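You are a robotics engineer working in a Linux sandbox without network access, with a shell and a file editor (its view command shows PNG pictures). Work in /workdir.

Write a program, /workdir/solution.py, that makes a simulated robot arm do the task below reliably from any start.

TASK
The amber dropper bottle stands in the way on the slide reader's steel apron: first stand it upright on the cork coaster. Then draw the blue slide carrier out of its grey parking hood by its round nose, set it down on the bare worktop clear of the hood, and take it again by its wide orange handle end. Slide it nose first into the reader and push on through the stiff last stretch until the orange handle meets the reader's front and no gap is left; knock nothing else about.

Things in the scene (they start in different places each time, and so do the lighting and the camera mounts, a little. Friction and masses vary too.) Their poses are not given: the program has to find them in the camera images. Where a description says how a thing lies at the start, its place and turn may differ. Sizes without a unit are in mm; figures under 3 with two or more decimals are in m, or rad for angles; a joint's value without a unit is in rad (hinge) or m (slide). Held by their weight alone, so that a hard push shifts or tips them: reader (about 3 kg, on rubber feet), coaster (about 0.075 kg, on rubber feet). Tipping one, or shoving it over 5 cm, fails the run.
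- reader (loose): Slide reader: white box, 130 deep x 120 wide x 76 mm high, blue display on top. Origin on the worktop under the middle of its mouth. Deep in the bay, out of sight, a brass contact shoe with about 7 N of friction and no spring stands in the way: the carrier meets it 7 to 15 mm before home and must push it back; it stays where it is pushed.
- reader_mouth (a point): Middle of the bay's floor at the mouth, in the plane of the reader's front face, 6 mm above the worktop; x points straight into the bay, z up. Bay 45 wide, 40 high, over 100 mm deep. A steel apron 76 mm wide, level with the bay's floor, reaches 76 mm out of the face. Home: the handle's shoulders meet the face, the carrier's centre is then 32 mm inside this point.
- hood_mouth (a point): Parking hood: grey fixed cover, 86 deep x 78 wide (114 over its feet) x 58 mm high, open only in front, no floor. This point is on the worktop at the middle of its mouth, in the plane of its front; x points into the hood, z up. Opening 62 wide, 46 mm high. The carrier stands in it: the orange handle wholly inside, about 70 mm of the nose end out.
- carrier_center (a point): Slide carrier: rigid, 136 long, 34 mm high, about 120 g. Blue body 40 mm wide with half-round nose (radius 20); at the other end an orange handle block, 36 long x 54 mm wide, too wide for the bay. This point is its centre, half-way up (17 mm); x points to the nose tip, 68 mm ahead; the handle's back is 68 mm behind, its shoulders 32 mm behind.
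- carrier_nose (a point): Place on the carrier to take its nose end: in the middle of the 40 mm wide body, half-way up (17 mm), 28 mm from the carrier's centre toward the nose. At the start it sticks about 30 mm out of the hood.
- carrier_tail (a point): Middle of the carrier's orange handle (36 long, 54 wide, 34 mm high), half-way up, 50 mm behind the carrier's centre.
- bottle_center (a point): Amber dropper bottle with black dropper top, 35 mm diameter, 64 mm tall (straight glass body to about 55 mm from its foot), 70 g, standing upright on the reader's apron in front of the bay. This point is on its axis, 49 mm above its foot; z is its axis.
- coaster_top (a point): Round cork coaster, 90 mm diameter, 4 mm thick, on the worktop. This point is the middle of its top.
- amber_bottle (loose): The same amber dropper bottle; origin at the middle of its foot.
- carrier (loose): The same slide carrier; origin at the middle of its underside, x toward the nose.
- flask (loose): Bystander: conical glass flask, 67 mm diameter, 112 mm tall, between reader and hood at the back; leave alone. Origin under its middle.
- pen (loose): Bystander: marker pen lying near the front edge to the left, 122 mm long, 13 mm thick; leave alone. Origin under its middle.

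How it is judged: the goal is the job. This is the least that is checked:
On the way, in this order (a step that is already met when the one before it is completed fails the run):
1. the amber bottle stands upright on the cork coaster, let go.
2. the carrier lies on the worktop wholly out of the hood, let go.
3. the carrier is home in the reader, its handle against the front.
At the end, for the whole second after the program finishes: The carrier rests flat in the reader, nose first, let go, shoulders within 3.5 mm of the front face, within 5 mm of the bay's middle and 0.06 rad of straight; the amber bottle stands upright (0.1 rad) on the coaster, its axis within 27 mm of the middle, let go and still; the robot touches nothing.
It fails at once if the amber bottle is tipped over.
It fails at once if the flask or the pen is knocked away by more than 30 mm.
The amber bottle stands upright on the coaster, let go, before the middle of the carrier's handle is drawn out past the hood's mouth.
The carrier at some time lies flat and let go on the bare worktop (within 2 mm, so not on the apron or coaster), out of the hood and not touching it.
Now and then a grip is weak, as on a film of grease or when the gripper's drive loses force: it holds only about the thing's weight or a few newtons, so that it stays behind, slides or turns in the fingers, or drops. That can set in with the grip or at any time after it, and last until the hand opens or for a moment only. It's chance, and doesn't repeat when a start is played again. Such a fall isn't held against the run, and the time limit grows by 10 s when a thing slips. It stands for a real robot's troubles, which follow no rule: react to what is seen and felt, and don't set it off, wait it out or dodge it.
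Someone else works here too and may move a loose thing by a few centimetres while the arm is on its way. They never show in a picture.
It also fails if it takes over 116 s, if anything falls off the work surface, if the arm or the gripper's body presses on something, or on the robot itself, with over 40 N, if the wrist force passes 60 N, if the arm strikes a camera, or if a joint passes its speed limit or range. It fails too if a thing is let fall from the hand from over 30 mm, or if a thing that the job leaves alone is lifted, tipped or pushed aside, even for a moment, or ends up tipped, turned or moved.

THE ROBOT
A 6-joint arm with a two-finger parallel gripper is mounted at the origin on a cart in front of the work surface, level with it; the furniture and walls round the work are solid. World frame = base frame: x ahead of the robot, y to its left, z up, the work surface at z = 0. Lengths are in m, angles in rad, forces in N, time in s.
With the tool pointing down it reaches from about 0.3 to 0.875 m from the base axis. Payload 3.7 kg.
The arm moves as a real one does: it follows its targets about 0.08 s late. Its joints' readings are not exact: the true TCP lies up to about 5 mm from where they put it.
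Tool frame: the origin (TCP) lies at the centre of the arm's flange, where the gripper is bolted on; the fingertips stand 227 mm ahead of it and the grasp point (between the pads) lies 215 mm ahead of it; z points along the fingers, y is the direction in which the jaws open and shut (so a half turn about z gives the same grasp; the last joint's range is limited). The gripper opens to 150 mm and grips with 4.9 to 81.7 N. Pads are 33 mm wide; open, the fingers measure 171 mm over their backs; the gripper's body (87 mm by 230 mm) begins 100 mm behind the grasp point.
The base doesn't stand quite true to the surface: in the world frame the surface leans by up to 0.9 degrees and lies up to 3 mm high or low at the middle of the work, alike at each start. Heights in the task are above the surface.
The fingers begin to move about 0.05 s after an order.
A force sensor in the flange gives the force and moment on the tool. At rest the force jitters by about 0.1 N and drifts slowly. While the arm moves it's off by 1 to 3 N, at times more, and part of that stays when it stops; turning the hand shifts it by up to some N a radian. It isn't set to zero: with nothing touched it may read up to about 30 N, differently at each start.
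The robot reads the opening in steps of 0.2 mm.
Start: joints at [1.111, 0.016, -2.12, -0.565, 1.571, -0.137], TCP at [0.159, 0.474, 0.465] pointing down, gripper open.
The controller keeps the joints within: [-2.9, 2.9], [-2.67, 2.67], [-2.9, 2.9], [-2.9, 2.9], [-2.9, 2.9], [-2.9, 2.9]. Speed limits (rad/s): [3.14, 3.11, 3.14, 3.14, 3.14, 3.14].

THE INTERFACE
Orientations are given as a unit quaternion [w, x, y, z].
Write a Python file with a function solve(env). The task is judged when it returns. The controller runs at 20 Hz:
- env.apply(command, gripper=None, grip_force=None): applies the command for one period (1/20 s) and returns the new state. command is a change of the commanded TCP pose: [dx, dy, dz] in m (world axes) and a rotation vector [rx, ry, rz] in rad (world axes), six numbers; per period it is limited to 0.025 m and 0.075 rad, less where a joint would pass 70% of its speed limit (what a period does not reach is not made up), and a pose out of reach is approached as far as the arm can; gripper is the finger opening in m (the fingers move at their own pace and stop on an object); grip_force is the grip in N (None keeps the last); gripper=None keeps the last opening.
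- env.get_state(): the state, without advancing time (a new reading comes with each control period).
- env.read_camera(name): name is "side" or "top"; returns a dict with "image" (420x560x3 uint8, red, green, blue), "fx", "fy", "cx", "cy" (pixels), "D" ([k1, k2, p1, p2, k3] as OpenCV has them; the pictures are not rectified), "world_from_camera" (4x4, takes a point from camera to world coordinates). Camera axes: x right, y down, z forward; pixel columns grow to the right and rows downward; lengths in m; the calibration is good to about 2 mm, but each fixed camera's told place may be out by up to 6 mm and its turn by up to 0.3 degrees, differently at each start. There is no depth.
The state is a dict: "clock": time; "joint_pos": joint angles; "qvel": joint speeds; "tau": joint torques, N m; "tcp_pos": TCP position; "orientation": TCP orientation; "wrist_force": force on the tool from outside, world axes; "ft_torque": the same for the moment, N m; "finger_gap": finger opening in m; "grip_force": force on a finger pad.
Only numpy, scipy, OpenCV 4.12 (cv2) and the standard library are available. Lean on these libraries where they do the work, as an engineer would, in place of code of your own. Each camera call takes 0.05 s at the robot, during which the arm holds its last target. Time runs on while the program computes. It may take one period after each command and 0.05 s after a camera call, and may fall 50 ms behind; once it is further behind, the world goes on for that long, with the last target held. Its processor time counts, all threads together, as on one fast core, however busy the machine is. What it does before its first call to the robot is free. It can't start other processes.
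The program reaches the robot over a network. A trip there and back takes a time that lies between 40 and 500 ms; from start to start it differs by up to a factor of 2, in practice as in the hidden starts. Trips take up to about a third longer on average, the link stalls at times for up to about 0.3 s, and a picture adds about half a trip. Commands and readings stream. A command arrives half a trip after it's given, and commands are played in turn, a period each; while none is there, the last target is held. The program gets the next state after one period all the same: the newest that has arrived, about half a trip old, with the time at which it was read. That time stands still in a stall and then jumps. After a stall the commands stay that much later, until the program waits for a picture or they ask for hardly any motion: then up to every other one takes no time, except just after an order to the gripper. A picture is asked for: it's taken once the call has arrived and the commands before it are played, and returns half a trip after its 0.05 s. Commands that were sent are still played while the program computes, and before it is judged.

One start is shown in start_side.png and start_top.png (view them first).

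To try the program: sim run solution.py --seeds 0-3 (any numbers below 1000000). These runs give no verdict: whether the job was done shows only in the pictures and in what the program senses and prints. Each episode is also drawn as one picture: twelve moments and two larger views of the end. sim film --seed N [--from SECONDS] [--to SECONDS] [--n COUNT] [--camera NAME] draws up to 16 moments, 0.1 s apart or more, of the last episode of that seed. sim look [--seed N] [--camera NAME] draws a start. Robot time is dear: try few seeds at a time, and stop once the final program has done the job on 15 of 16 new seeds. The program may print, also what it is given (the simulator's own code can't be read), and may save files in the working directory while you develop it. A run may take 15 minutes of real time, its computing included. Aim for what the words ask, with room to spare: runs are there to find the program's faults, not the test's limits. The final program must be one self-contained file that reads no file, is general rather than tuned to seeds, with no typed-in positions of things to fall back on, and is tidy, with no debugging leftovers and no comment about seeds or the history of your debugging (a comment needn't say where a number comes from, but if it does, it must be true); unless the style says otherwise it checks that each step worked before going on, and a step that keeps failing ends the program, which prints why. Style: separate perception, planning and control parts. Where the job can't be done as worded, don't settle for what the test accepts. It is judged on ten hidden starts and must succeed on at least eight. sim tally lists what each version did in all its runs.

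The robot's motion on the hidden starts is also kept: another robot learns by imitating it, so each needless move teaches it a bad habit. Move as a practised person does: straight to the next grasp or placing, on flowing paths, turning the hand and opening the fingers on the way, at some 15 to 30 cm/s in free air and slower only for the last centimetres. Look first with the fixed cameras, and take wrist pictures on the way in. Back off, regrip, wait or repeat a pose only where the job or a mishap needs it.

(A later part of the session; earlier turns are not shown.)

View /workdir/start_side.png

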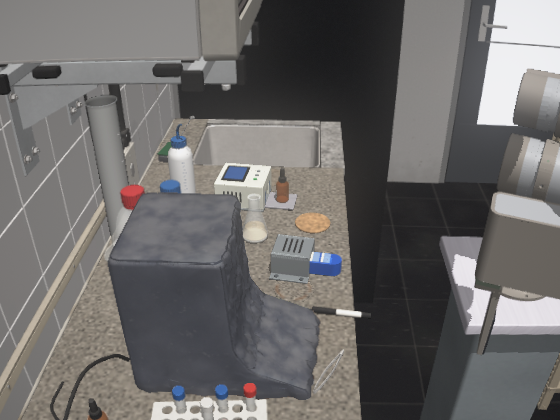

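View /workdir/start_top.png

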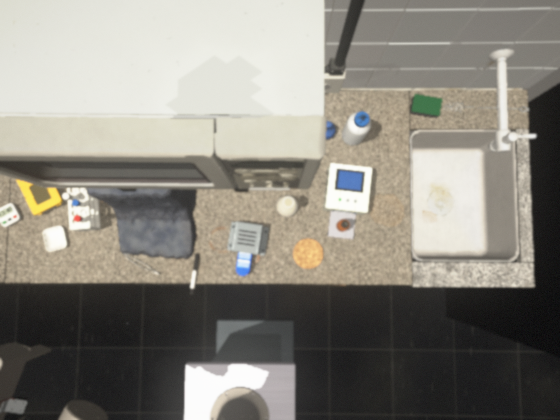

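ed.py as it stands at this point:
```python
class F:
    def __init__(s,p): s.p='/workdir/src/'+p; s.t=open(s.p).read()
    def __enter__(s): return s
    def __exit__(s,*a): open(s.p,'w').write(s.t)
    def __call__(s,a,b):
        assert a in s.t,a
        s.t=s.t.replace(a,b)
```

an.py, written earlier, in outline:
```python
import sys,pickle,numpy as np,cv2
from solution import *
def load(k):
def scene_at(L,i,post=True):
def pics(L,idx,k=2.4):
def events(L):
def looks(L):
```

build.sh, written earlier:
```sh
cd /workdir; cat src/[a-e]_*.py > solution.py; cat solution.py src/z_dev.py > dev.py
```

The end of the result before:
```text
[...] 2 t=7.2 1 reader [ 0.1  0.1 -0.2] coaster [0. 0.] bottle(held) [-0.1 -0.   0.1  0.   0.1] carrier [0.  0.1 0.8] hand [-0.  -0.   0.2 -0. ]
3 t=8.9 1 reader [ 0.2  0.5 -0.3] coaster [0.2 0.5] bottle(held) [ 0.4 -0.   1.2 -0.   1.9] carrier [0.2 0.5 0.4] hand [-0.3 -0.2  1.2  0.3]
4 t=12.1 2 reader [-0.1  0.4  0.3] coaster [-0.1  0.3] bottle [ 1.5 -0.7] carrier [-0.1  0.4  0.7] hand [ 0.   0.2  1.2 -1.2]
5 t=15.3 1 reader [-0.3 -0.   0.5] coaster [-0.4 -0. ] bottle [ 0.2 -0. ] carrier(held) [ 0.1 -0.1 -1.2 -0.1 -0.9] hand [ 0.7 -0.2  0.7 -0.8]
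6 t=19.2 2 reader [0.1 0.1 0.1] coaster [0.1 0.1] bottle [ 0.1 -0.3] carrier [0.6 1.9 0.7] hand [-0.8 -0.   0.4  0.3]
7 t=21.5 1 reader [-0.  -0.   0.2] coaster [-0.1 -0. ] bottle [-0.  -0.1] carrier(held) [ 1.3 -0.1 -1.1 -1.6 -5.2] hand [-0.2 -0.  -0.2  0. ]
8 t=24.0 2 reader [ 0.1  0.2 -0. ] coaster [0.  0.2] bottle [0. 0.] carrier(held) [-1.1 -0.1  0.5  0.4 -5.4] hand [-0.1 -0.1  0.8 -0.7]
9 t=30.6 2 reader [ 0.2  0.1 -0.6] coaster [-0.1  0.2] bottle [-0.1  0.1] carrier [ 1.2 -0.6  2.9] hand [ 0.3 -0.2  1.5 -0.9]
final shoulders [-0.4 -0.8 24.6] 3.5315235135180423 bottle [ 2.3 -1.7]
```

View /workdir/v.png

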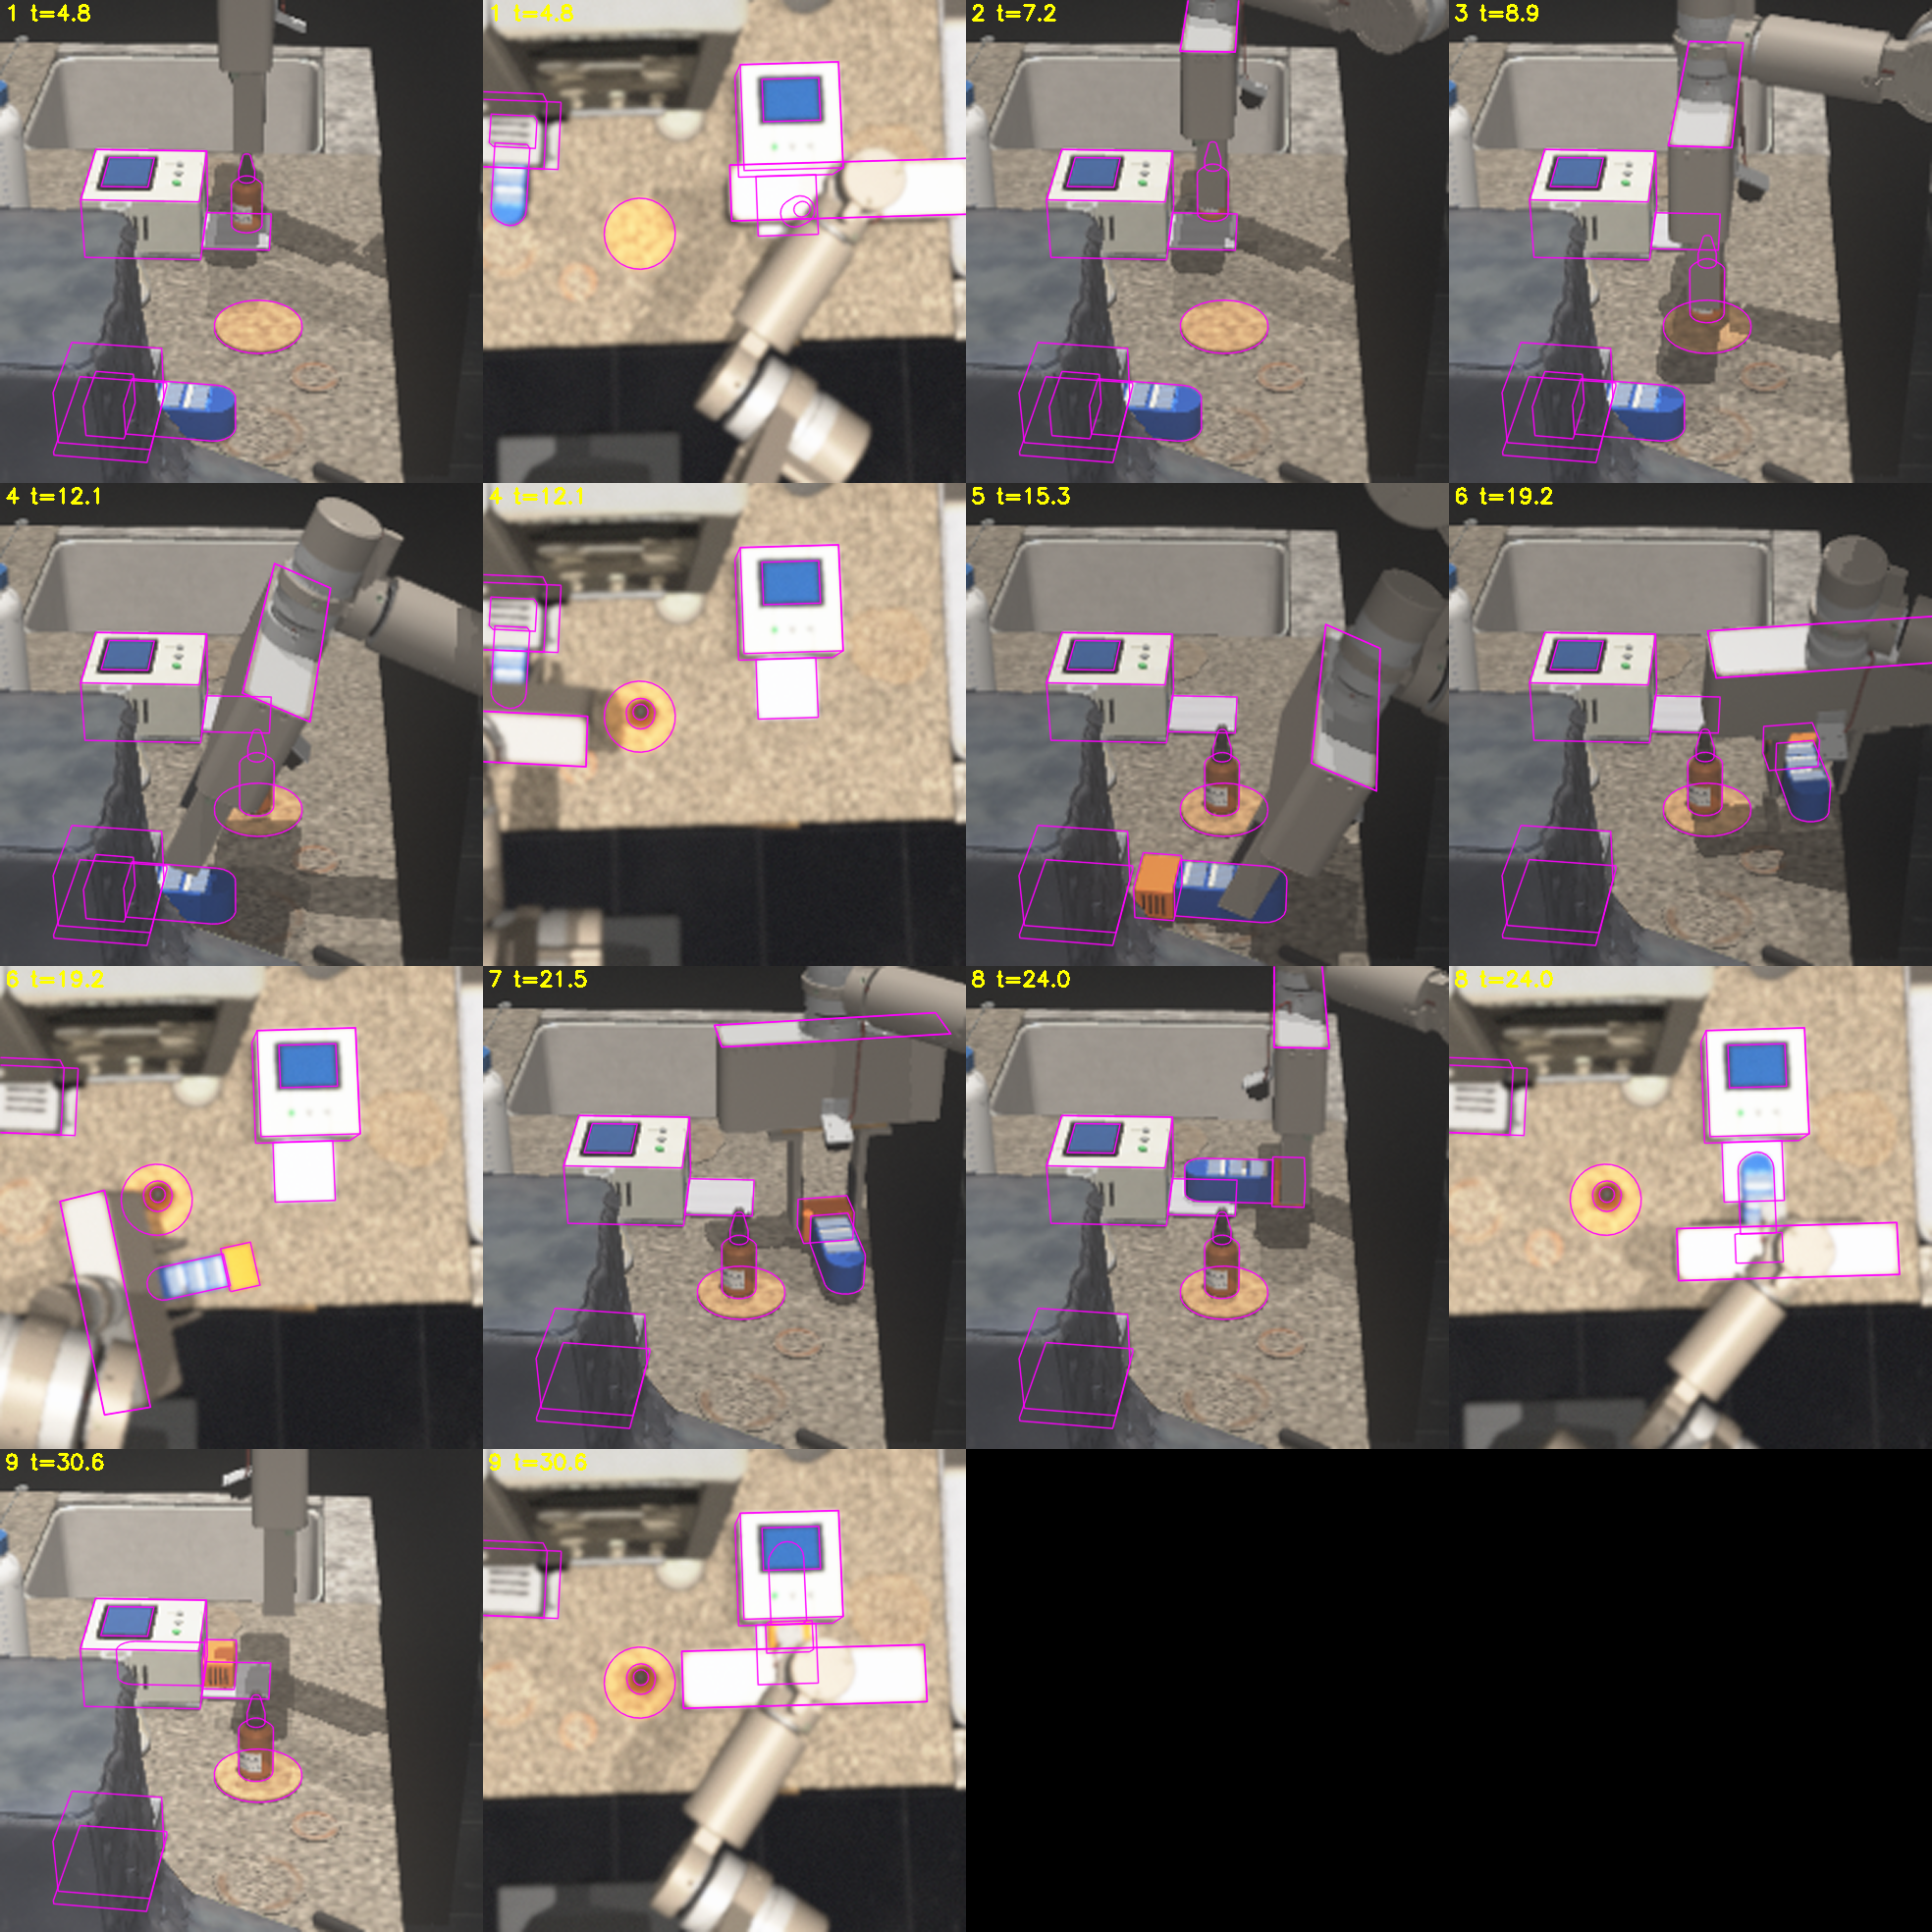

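```bash
cd /workdir; python3 - <<'E'
from ed import F
with F('d_ctrl.py') as r:
    r('''                left = goal - self.measured_point() @ ahead
                self.step(self.pose + np.r_[ahead * min(to_go - left, 0.0), 0])
                return left
''','''                return goal - self.measured_point() @ ahead
''')
    r('''        self.state = self.env.apply(command, gripper=self.opening, grip_force=self.grip)
''','''        clock = self.state["clock"]
        self.state = self.env.apply(command, gripper=self.opening, grip_force=self.grip)
        self.fresh = self.state["clock"] > clock        # not so while the link stalls
''')
    r("        self.lean = 0.0\n","        self.lean = 0.0\n        self.fresh = True\n")
    r("0.007 * PERIOD, 0])","0.007 * PERIOD * self.fresh, 0])")
    r('''            before, to_go =''','''            if speed < 0.025 and not self.fresh:        # never creep toward a contact unfelt
                speed = 0.0
            before, to_go =''')
with F('c_plan.py') as r: r("ENTRY_LIFT = 0.0025 ","ENTRY_LIFT = 0.003  ")
with F('e_job.py') as r: r("[0.004, 0.018, 0.022, 0.08, 0.08, 0.035]","[0.004, 0.018, 0.024, 0.09, 0.09, 0.04]")
E
sh build.sh; sim run dev.py --seeds 1-5,7,9,10 | grep -v drawn
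```

```text
seed 1: ran (33.37 s, 2.76 s of it while the program computed)
  peaks (forces smoothed over 0.04 s; joint_speed as a share of its limit): {'wrist_N': 19.62, 'joint_speed': 0.39}
  printed:
    log 45465195
    Done: the bottle is on the coaster and the carrier is home.
seed 2: ran (43.84 s, 3.27 s of it while the program computed)
  peaks (forces smoothed over 0.04 s; joint_speed as a share of its limit): {'wrist_N': 21.34, 'joint_speed': 0.42}; upsets: ['coaster was moved 19 mm at 3.5 s']
  printed:
    log 44059678
    load_carrier: a gap is left between the handle and the reader
    load_carrier: a gap is left between the handle and the reader
    Done: the bottle is on the coaster and the carrier is home.
seed 3: ran (34.25 s, 3.02 s of it while the program computed)
  peaks (forces smoothed over 0.04 s; joint_speed as a share of its limit): {'wrist_N': 21.17, 'joint_speed': 0.53}; upsets: ['coaster was moved 25 mm at 2.8 s']
  printed:
    log 45590384
    move_bottle: the grip was too weak to lift it
    Done: the bottle is on the coaster and the carrier is home.
seed 4: ran (35.63 s, 3.32 s of it while the program computed)
  peaks (forces smoothed over 0.04 s; joint_speed as a share of its limit): {'wrist_N': 20.07, 'joint_speed': 0.52}
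  printed:
    log 45688052
    Done: the bottle is on the coaster and the carrier is home.
seed 5: ran (33.4 s, 2.28 s of it while the program computed)
  peaks (forces smoothed over 0.04 s; joint_speed as a share of its limit): {'wrist_N': 22.61, 'joint_speed': 0.46}
  printed:
    log 43096043
    Done: the bottle is on the coaster and the carrier is home.
seed 7: ran (35.73 s, 3.17 s of it while the program computed)
  peaks (forces smoothed over 0.04 s; joint_speed as a share of its limit): {'wrist_N': 21.53, 'joint_speed': 0.37}
  printed:
    log 45600916
    Done: the bottle is on the coaster and the carrier is home.
seed 9: ran (31.15 s, 2.5 s of it while the program computed)
  peaks (forces smoothed over 0.04 s; joint_speed as a share of its limit): {'wrist_N': 17.49, 'joint_speed': 0.44}; upsets: ['coaster was moved 22 mm at 3.6 s']
  printed:
    log 42859320
    Done: the bottle is on the coaster and the carrier is home.
seed 10: ran (33.69 s, 2.85 s of it while the program computed)
  peaks (forces smoothed over 0.04 s; joint_speed as a share of its limit): {'wrist_N': 16.75, 'joint_speed': 0.45}
  printed:
    log 44352868
    Done: the bottle is on the coaster and the carrier is home.
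8 run
```

```bash
cd /workdir; python3 an.py 45590384 | grep -v -e release | (head -14; grep -e ' t=' | head -5); python3 an.py 44059678 9 10 11 12 13 | tail -42;  python3 -c "
from an import *
L=load('44059678')
for e in [e for e in L['ev'] if e[0]=='slide'][1:]: steps(L,max(e[3],e[4]-50),e[4]+5,2);print()"
```

View /workdir/v.png

```text
follow      0.45- 4.21 [0:67] [ 526.7 -264.4  127.    -8.9] Fmax [ 2.8  2.3 -2.4] gap 66.0 grip 0.0 
look        4.21- 4.73 [67:67] [ 526.7 -264.4  127.    -8.9] Fmax [0. 0. 0.] gap 66.0 grip 0.0 
follow      4.73- 5.93 [67:88] [ 526.8 -259.5   41.9   -8.9] Fmax [ 2.1  1.6 -1.8] gap 66.0 grip 0.0 
take        5.93- 6.48 [88:99] [ 526.8 -259.5   41.9   -8.9] Fmax [ 1.7  2.  -0.9] gap 34.2 grip 15.3 
follow      6.48- 6.83 [99:106] [ 526.8 -259.5   56.9   -8.9] Fmax [ 1.7  1.8 -1.9] gap 34.2 grip 1.6 
look        6.83- 7.10 [106:106] [ 526.8 -259.5   56.9   -8.9] Fmax [0. 0. 0.] gap 34.2 grip 1.6 
follow      7.10- 7.68 [106:115] [ 526.8 -259.5   41.9   -8.9] Fmax [ 1.8  1.3 -0.8] gap 34.2 grip 1.6 
follow      7.88- 8.08 [119:123] [ 526.8 -259.5   42.    -9. ] Fmax [ 1.7  0.8 -0.8] gap 61.8 grip 0.0 
take        8.08- 8.63 [123:134] [ 526.8 -259.5   42.    -9. ] Fmax [ 1.6  1.3 -1. ] gap 34.0 grip 15.9 
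follow      8.63- 8.98 [134:141] [ 526.8 -259.5   57.    -9. ] Fmax [ 2.4  0.9 -2.5] gap 34.0 grip 15.0 
look        8.98- 9.25 [141:141] [ 526.8 -259.5   57.    -9. ] Fmax [0. 0. 0.] gap 34.0 grip 15.0 
follow      9.25-10.60 [141:165] [ 432.8 -121.5   52.   -13.1] Fmax [ 2.4  1.6 -2. ] gap 34.0 grip 15.0 
look       10.60-10.87 [165:165] [ 432.8 -121.5   52.   -13.1] Fmax [0. 0. 0.] gap 34.0 grip 15.0 
follow     10.87-11.36 [165:172] [ 432.9 -121.2   41.5  -13.1] Fmax [ 1.7  1.  -1.4] gap 34.0 grip 15.0 
6 t=17.1 1 reader [ 0.1 -0.1 -0.1] coaster [ 0.2 -0.1] bottle [ 0.7 -0.1] carrier(held) [-0.4 -0.1 -1.   0.1  0.2] hand [-0.5 -0.1  0.6  0.6]
7 t=21.9 2 reader [-0.   0.  -0.1] coaster [0. 0.] bottle [ 0.  -0.1] carrier [ 1.1  1.6 -2.5] hand [-0.4  0.1  1.9  0.4]
8 t=24.1 1 reader [-0.1  0.1  0. ] coaster [-0.1  0. ] bottle [-0.1  0. ] carrier(held) [  1.7  -0.2  -0.4   0.2 -15.7] hand [-0.2 -0.1  1.  -0.2]
9 t=26.6 2 reader [0.1 0.2 0.3] coaster [0.  0.2] bottle [0.  0.2] carrier(held) [-1.3 -0.2  1.  -1.1 -8.7] hand [-0.   0.1  1.  -2.3]
10 t=32.7 2 reader [-0.  0. -0.] coaster [-0.   0.1] bottle [-0.  0.] carrier [-2.4 -0.2  1.4] hand [ 0.6  0.1  2.1 -0.4]
follow     19.08-20.32 [294:313] [ 440.4  -44.    20.5 -131. ] Fmax [-1.1  1.8 -0.7] gap 75.9 grip 0.0 
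take       20.32-20.82 [313:323] [ 440.4  -44.    20.5 -131. ] Fmax [-0.5  0.8 -0.4] gap 54.0 grip 21.9 
follow     20.82-21.18 [323:330] [ 440.4  -44.    35.5 -131. ] Fmax [-1.   1.1 -1.5] gap 54.0 grip 21.9 
look       21.18-21.44 [330:330] [ 440.4  -44.    35.5 -131. ] Fmax [0. 0. 0.] gap 54.0 grip 21.9 
follow     21.44-24.47 [330:384] [ 481.3 -312.7   30.  -346.8] Fmax [ 1.5 -3.8 -1.6] gap 54.0 grip 21.9 
look       24.47-25.02 [384:384] [ 481.3 -312.7   30.  -346.8] Fmax [0. 0. 0.] gap 54.0 grip 21.9 
slide      25.02-29.38 [384:462] [ 593.7 -350.5   30.1 -346.8] Fmax [-13.5   5.8   3.4] gap 54.0 grip 22.0 0.004805048588308325
release    29.38-29.57 [462:466] [ 593.7 -350.5   30.1 -346.8] Fmax [-14.1   5.8   4.3] gap 54.0 grip 22.0 
follow     29.57-30.73 [466:489] [ 533.4 -314.9  140.  -346.8] Fmax [ 1.3  1.4 -1.9] gap 75.9 grip 0.0 
look       30.73-31.27 [489:489] [ 533.4 -314.9  140.  -346.8] Fmax [0. 0. 0.] gap 75.9 grip 0.0 
follow     31.27-32.17 [489:504] [ 592.8 -350.5   77.1 -346.7] Fmax [-2.   1.   1.3] gap 75.9 grip 0.0 
look       32.17-32.72 [504:504] [ 592.8 -350.5   77.1 -346.7] Fmax [0. 0. 0.] gap 75.9 grip 0.0 
follow     32.72-33.71 [504:521] [ 592.7 -350.6   27.2 -346.7] Fmax [-0.9  0.7  1.7] gap 75.9 grip 0.0 
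take       33.71-34.21 [521:531] [ 592.7 -350.6   27.2 -346.7] Fmax [0.3 0.5 1. ] gap 54.0 grip 22.0 
follow     34.21-34.41 [531:535] [ 592.7 -350.6   28.7 -346.7] Fmax [ 0.2 -0.2  0.8] gap 54.0 grip 22.0 
slide      34.41-34.91 [535:545] [ 594.6 -351.3   28.7 -346.7] Fmax [-4.3  1.5 -1.5] gap 54.0 grip 22.0 
release    34.91-35.11 [545:549] [ 594.6 -351.3   28.7 -346.7] Fmax [-8.4  3.7 -1.1] gap 54.0 grip 22.0 
follow     35.11-36.26 [549:572] [ 534.3 -315.7  140.  -346.7] Fmax [ 1.5  1.7 -2.3] gap 75.9 grip 0.0 
look       36.26-36.80 [572:572] [ 534.3 -315.7  140.  -346.7] Fmax [0. 0. 0.] gap 75.9 grip 0.0 
follow     36.80-37.73 [572:587] [ 592.6 -350.8   77.  -346.7] Fmax [-2.   2.6 -1.5] gap 75.9 grip 0.0 
look       37.73-38.27 [587:587] [ 592.6 -350.8   77.  -346.7] Fmax [0. 0. 0.] gap 75.9 grip 0.0 
follow     38.27-39.27 [587:604] [ 592.5 -350.9   27.1 -346.7] Fmax [-0.5  1.2 -1.4] gap 75.9 grip 0.0 
take       39.27-39.77 [604:614] [ 592.5 -350.9   27.1 -346.7] Fmax [-0.6 -0.5 -0.7] gap 54.0 grip 22.0 
follow     39.77-39.97 [614:618] [ 592.5 -350.9   28.6 -346.7] Fmax [-0.6 -0.6 -0.7] gap 54.0 grip 22.0 
slide      39.97-40.47 [618:628] [ 594.4 -351.5   28.6 -346.7] Fmax [-3.5  1.9 -1.2] gap 54.0 grip 22.0 
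release    40.47-40.67 [628:632] [ 594.4 -351.5   28.6 -346.7] Fmax [-7.8  4.  -0.7] gap 54.0 grip 22.0 
follow     40.67-41.82 [632:655] [ 534.1 -315.9  140.  -346.7] Fmax [ 1.9  1.5 -1.9] gap 75.9 grip 0.0 
look       41.82-42.36 [655:655] [ 534.1 -315.9  140.  -346.7] Fmax [0. 0. 0.] gap 75.9 grip 0.0 
1 t=5.0 2 reader [-3.5  4.  -0.8] coaster [13.3 -5.3] bottle [-3.4  4. ] carrier [-2.9  3.3  1.1] hand [ 0.4 -0.5  0.9 -0.4]
2 t=7.4 1 reader [-0.5 -0.4 -0.1] coaster [-0.5 -0.5] bottle(held) [-0.7  0.  -1.8 -0.  -6.6] carrier [-0.5 -0.5 -1.1] hand [ 0.4  0.1 -0.8 -0.4]
3 t=8.9 1 reader [-0.2 -0.   0.1] coaster [-0.3 -0.1] bottle(held) [-0.4  0.  -0.9 -0.   2.5] carrier [-0.3 -0.1 -0.8] hand [ 0.3 -0.   0.1 -0.3]
4 t=12.6 2 reader [-0.5 -0.2  1.5] coaster [-0.6 -0.2] bottle [ 0.5 -0. ] carrier [-0.8 -0.4 -0.9] hand [ 0.7  0.2  2.  -0.2]
5 t=15.8 1 reader [-0.2 -0.2  0.7] coaster [-0.3 -0.3] bottle [-0.5 -0. ] carrier(held) [-1.1 -0.2 -1.9 -0.9  8.8] hand [ 0.4 -0.1  0.4 -0.5]
6 t=19.1 2 reader [-0.2 -0.3  1.2] coaster [-0.2 -0.4] bottle [-0.2 -0.2] carrier [ 1.2  4.1 -6.7] hand [-0.4  0.3  1.7 -2.3]
7 t=21.4 1 reader [-0.4  0.   0.4] coaster [-0.5 -0. ] bottle [-0.4  0. ] carrier(held) [-0.6 -0.6 -2.  -1.3 -0.7] hand [-0.1 -0.1  0.6 -0.2]
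8 t=25.0 2 reader [0.1 0.2 0. ] coaster [0.  0.1] bottle [0.  0.1] carrier(held) [ 1.  -0.1  0.8  0.3 -0.8] hand [-0.4  0.1  1.1  0.7]
9 t=31.3 2 reader [ 0.4  0.2 -0.3] coaster [-0.1  0.2] bottle [-0.   0.3] carrier [-1.3  0.2  0.3] hand [ 0.1 -0.7  1.4 -1. ]
10 t=32.7 2 reader [ 0.   0.3 -1.1] coaster [-0.  0.] bottle [-0.   0.1] carrier [-0.  -0.1  0.4] hand [-0.  -0.4 -0.6 -0.2]
11 t=36.8 2 reader [-0.   0.1 -0.1] coaster [-0.   0.1] bottle [0.  0.1] carrier [-2.   0.5  0.2] hand [ 0.2 -0.5  1.3 -1.1]
12 t=38.3 2 reader [ 0.   0.2 -0.8] coaster [-0.  0.] bottle [0.  0.1] carrier [-0.  -0.1  0.2] hand [-0.1 -0.4 -0.7 -0.1]
13 t=42.4 2 reader [-0.1  0.   0.5] coaster [-0.  0.] bottle [0.  0.1] carrier [-2.   0.5 -0. ] hand [ 0.2 -0.4  1.2 -0.9]
final shoulders [ 2.  -1.7 23.5] 2.8156838200210643 bottle [1. 1.]
412 26.93 [ 559.2 -338.9   30.  -346.8] [-19.1   6.7   0.7] [-0.9  0.4 -0.9] [-8.2  8.6  0.4] 34.0 54.0 21.9
414 27.02 [ 567.3 -341.6   30.  -346.8] [-18.8   6.7   0.6] [-0.2  0.1 -1.6] [-7.9 11.3  0.3] 34.0 54.0 21.9
416 27.12 [ 572.3 -343.3   30.  -346.8] [-15.3   5.5   0.6] [-0.4  0.9 -1.4] [-8.7  8.8  0.4] 34.0 54.0 21.9
418 27.23 [ 575.1 -344.3   30.  -346.8] [-9.8  3.6  0.6] [ 0.9  0.1 -1.2] [-6.6  6.5  1.6] 34.0 54.0 21.9
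420 27.32 [ 577.3 -345.    30.  -346.8] [-5.9  2.3  0.7] [-0.2  0.5 -0.5] [-7.9  3.6  2. ] 34.0 54.0 21.9
422 27.43 [ 579.4 -345.7   30.  -346.8] [-5.   2.   0.5] [-0.5  0.1 -0.4] [-8.3  9.6  1.9] 34.0 54.0 21.9
424 27.52 [ 581.3 -346.4   30.  -346.8] [-5.1  2.1  0.4] [-0.2 -0.1 -0.5] [-6.2 10.2  1.6] 34.0 54.0 21.9
426 27.62 [ 583.2 -347.    30.  -346.8] [-4.8  1.9  0.6] [-0.2  0.1 -0.4] [-5.4  9.2  2.2] 34.0 54.0 21.9
428 27.73 [ 585.  -347.6   30.  -346.8] [-4.5  1.7  0.7] [-0.   0.9 -0. ] [-7.1  9.5  0.7] 34.0 54.0 21.9
430 27.82 [ 586.7 -348.2   30.  -346.8] [-5.2  1.9 -0.1] [-7.   2.7  1. ] [ 46.4 157.4   2. ] 34.0 54.0 22.0
432 27.93 [ 587.8 -348.5   30.  -346.8] [-5.1  1.9 -0.7] [-7.2  3.1  0.9] [ 49.3 159.    2.7] 34.0 54.0 22.0
434 28.02 [ 588.5 -348.8   30.  -346.8] [-4.1  1.5 -0.6] [-6.6  3.5  1. ] [ 51.5 158.5   5.2] 34.0 54.0 22.0
436 28.12 [ 588.9 -348.9   30.  -346.8] [-3.2  1.2 -0.6] [-6.5  3.4  0.8] [ 50.4 158.2   3.9] 34.0 54.0 22.0
438 28.23 [ 589.3 -349.1   30.  -346.8] [-2.8  1.1 -0.6] [-6.3  3.2  1.4] [ 50.5 154.    5.6] 34.0 54.0 22.0
440 28.32 [ 589.7 -349.2   30.  -346.8] [-2.6  1.  -0.6] [-6.7  2.9  1.2] [ 49.  154.4   5.6] 34.0 54.0 22.0
442 28.43 [ 590.1 -349.3   30.  -346.8] [-2.7  1.  -0.6] [-6.3  3.1  1.2] [ 50.2 153.7   5.6] 34.0 54.0 22.0
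444 28.52 [ 590.4 -349.5   30.  -346.8] [-2.7  1.  -0.6] [-6.5  2.8  1.1] [ 48.5 155.    4.7] 34.0 54.0 22.0
446 28.62 [ 590.8 -349.6   30.  -346.8] [-2.7  1.  -0.6] [-6.3  3.   0.9] [ 52.1 154.    3.9] 34.0 54.0 22.0
448 28.73 [ 591.2 -349.7   30.  -346.8] [-2.7  1.  -0.6] [-6.   2.7  1.3] [ 50.9 156.1   3.8] 34.0 54.0 22.0
450 28.82 [ 591.6 -349.8   30.  -346.8] [-2.7  1.  -0.6] [-6.1  2.7  1.3] [ 51.3 154.2   4.4] 34.0 54.0 22.0
452 28.93 [ 592.  -350.    30.  -346.8] [-2.7  1.  -0.6] [-6.3  3.4  1.5] [ 56.2 162.2   5. ] 34.0 54.0 22.0
454 29.02 [ 592.3 -350.1   30.  -346.8] [-3.   1.1 -0.8] [-8.5  3.8  1.9] [ 70.4 204.9   1.3] 34.0 54.0 22.0
456 29.12 [ 592.7 -350.2   30.  -346.8] [-3.3  1.2 -1.1] [-9.8  4.2  2.4] [ 86.7 240.2  -4.8] 34.0 54.0 22.0
458 29.23 [ 593.1 -350.3   30.  -346.8] [-3.7  1.3 -1.4] [-11.5   4.3   3.1] [100.6 275.1  -7.9] 34.0 54.0 22.0
460 29.32 [ 593.5 -350.5   30.  -346.8] [-4.   1.4 -1.7] [-12.7   5.2   2.8] [107.8 302.7 -12. ] 34.0 54.0 22.0
462 29.43 [ 593.7 -350.5   30.1 -346.8] [-4.2  1.4 -2. ] [-14.1   5.8   3.5] [119.6 334.5 -14.9] 76.0 54.0 22.0
464 29.52 [ 593.7 -350.5   30.1 -346.8] [-3.9  1.3 -2. ] [-12.8   4.8   1.9] [102.9 294.9 -10.7] 76.0 54.0 22.0
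466 29.62 [ 593.7 -350.5   30.3 -346.8] [-2.2  1.  -1.4] [-0.3 -0.6 -0.1] [-8.1  2.  -0. ] 76.0 57.9 0.0

535 34.46 [ 592.9 -350.7   28.7 -346.7] [-0.3  0.4 -0.7] [ 0.  -0.1  0.1] [-8.8  3.7  0.8] 34.0 54.0 22.0
537 34.56 [ 593.3 -350.8   28.7 -346.7] [-0.7  0.5 -0.5] [-0.1  0.2 -1.2] [-6.2  7.6  1.4] 34.0 54.0 22.0
539 34.66 [ 593.7 -351.    28.7 -346.7] [-1.2  0.8  0. ] [-0.4  0.5 -1.1] [-7.2  8.4  1.6] 34.0 54.0 22.0
541 34.76 [ 594.1 -351.1   28.7 -346.7] [-1.7  1.  -0.1] [-0.5  0.6 -1.5] [-5.7 10.4  1.7] 34.0 54.0 22.0
543 34.86 [ 594.4 -351.2   28.7 -346.7] [-1.7  0.9  0.2] [-2.7  1.1 -1.5] [14.3 64.3  2.2] 34.0 54.0 22.0
545 34.96 [ 594.6 -351.3   28.7 -346.7] [-1.8  0.9  0.2] [-5.8  2.4 -1.1] [ 44.7 136.7   4.6] 76.0 54.0 22.0
547 35.06 [ 594.6 -351.3   28.7 -346.7] [-1.8  0.9  0.2] [-8.   3.2 -0.9] [ 66.7 180.8   4.4] 76.0 54.0 22.0
549 35.16 [ 594.6 -351.3   28.9 -346.7] [-1.   0.6  0.4] [-0.5 -0.1 -1. ] [-11.1   1.7   1.6] 76.0 57.9 0.0

618 40.02 [ 592.7 -351.    28.6 -346.7] [-0.3  0.4 -0.7] [0.  0.1 0.4] [-8.1  2.7 -0.4] 34.0 54.0 22.0
620 40.12 [ 593.1 -351.1   28.6 -346.7] [-0.7  0.5 -0.5] [-0.   0.1 -0.7] [-6.   9.4  0.7] 34.0 54.0 22.0
622 40.22 [ 593.5 -351.2   28.6 -346.7] [-1.2  0.7  0. ] [ 0.2 -0.2 -0.6] [-7.   8.5 -1.7] 34.0 54.0 22.0
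624 40.32 [ 593.9 -351.4   28.6 -346.7] [-1.7  1.  -0.1] [ 0.3 -0.1 -0.9] [-6.9 11.5 -0.6] 34.0 54.0 22.0
626 40.42 [ 594.2 -351.5   28.6 -346.7] [-1.7  0.9  0.2] [-1.8  1.3 -1. ] [11.6 65.9 -1.1] 34.0 54.0 22.0
628 40.52 [ 594.4 -351.5   28.6 -346.7] [-1.8  0.9  0.2] [-4.7  2.5 -0.7] [ 45.4 131.    2.6] 76.0 54.0 22.0
630 40.62 [ 594.4 -351.5   28.6 -346.7] [-1.7  0.9  0.2] [-7.2  3.8 -0.3] [ 69.4 181.7   3. ] 76.0 54.0 22.0
632 40.72 [ 594.4 -351.5   28.9 -346.7] [-1.   0.7  0.4] [ 0.3  0.3 -0.2] [-9.2  4.1  2.1] 76.0 57.9 0.0
```

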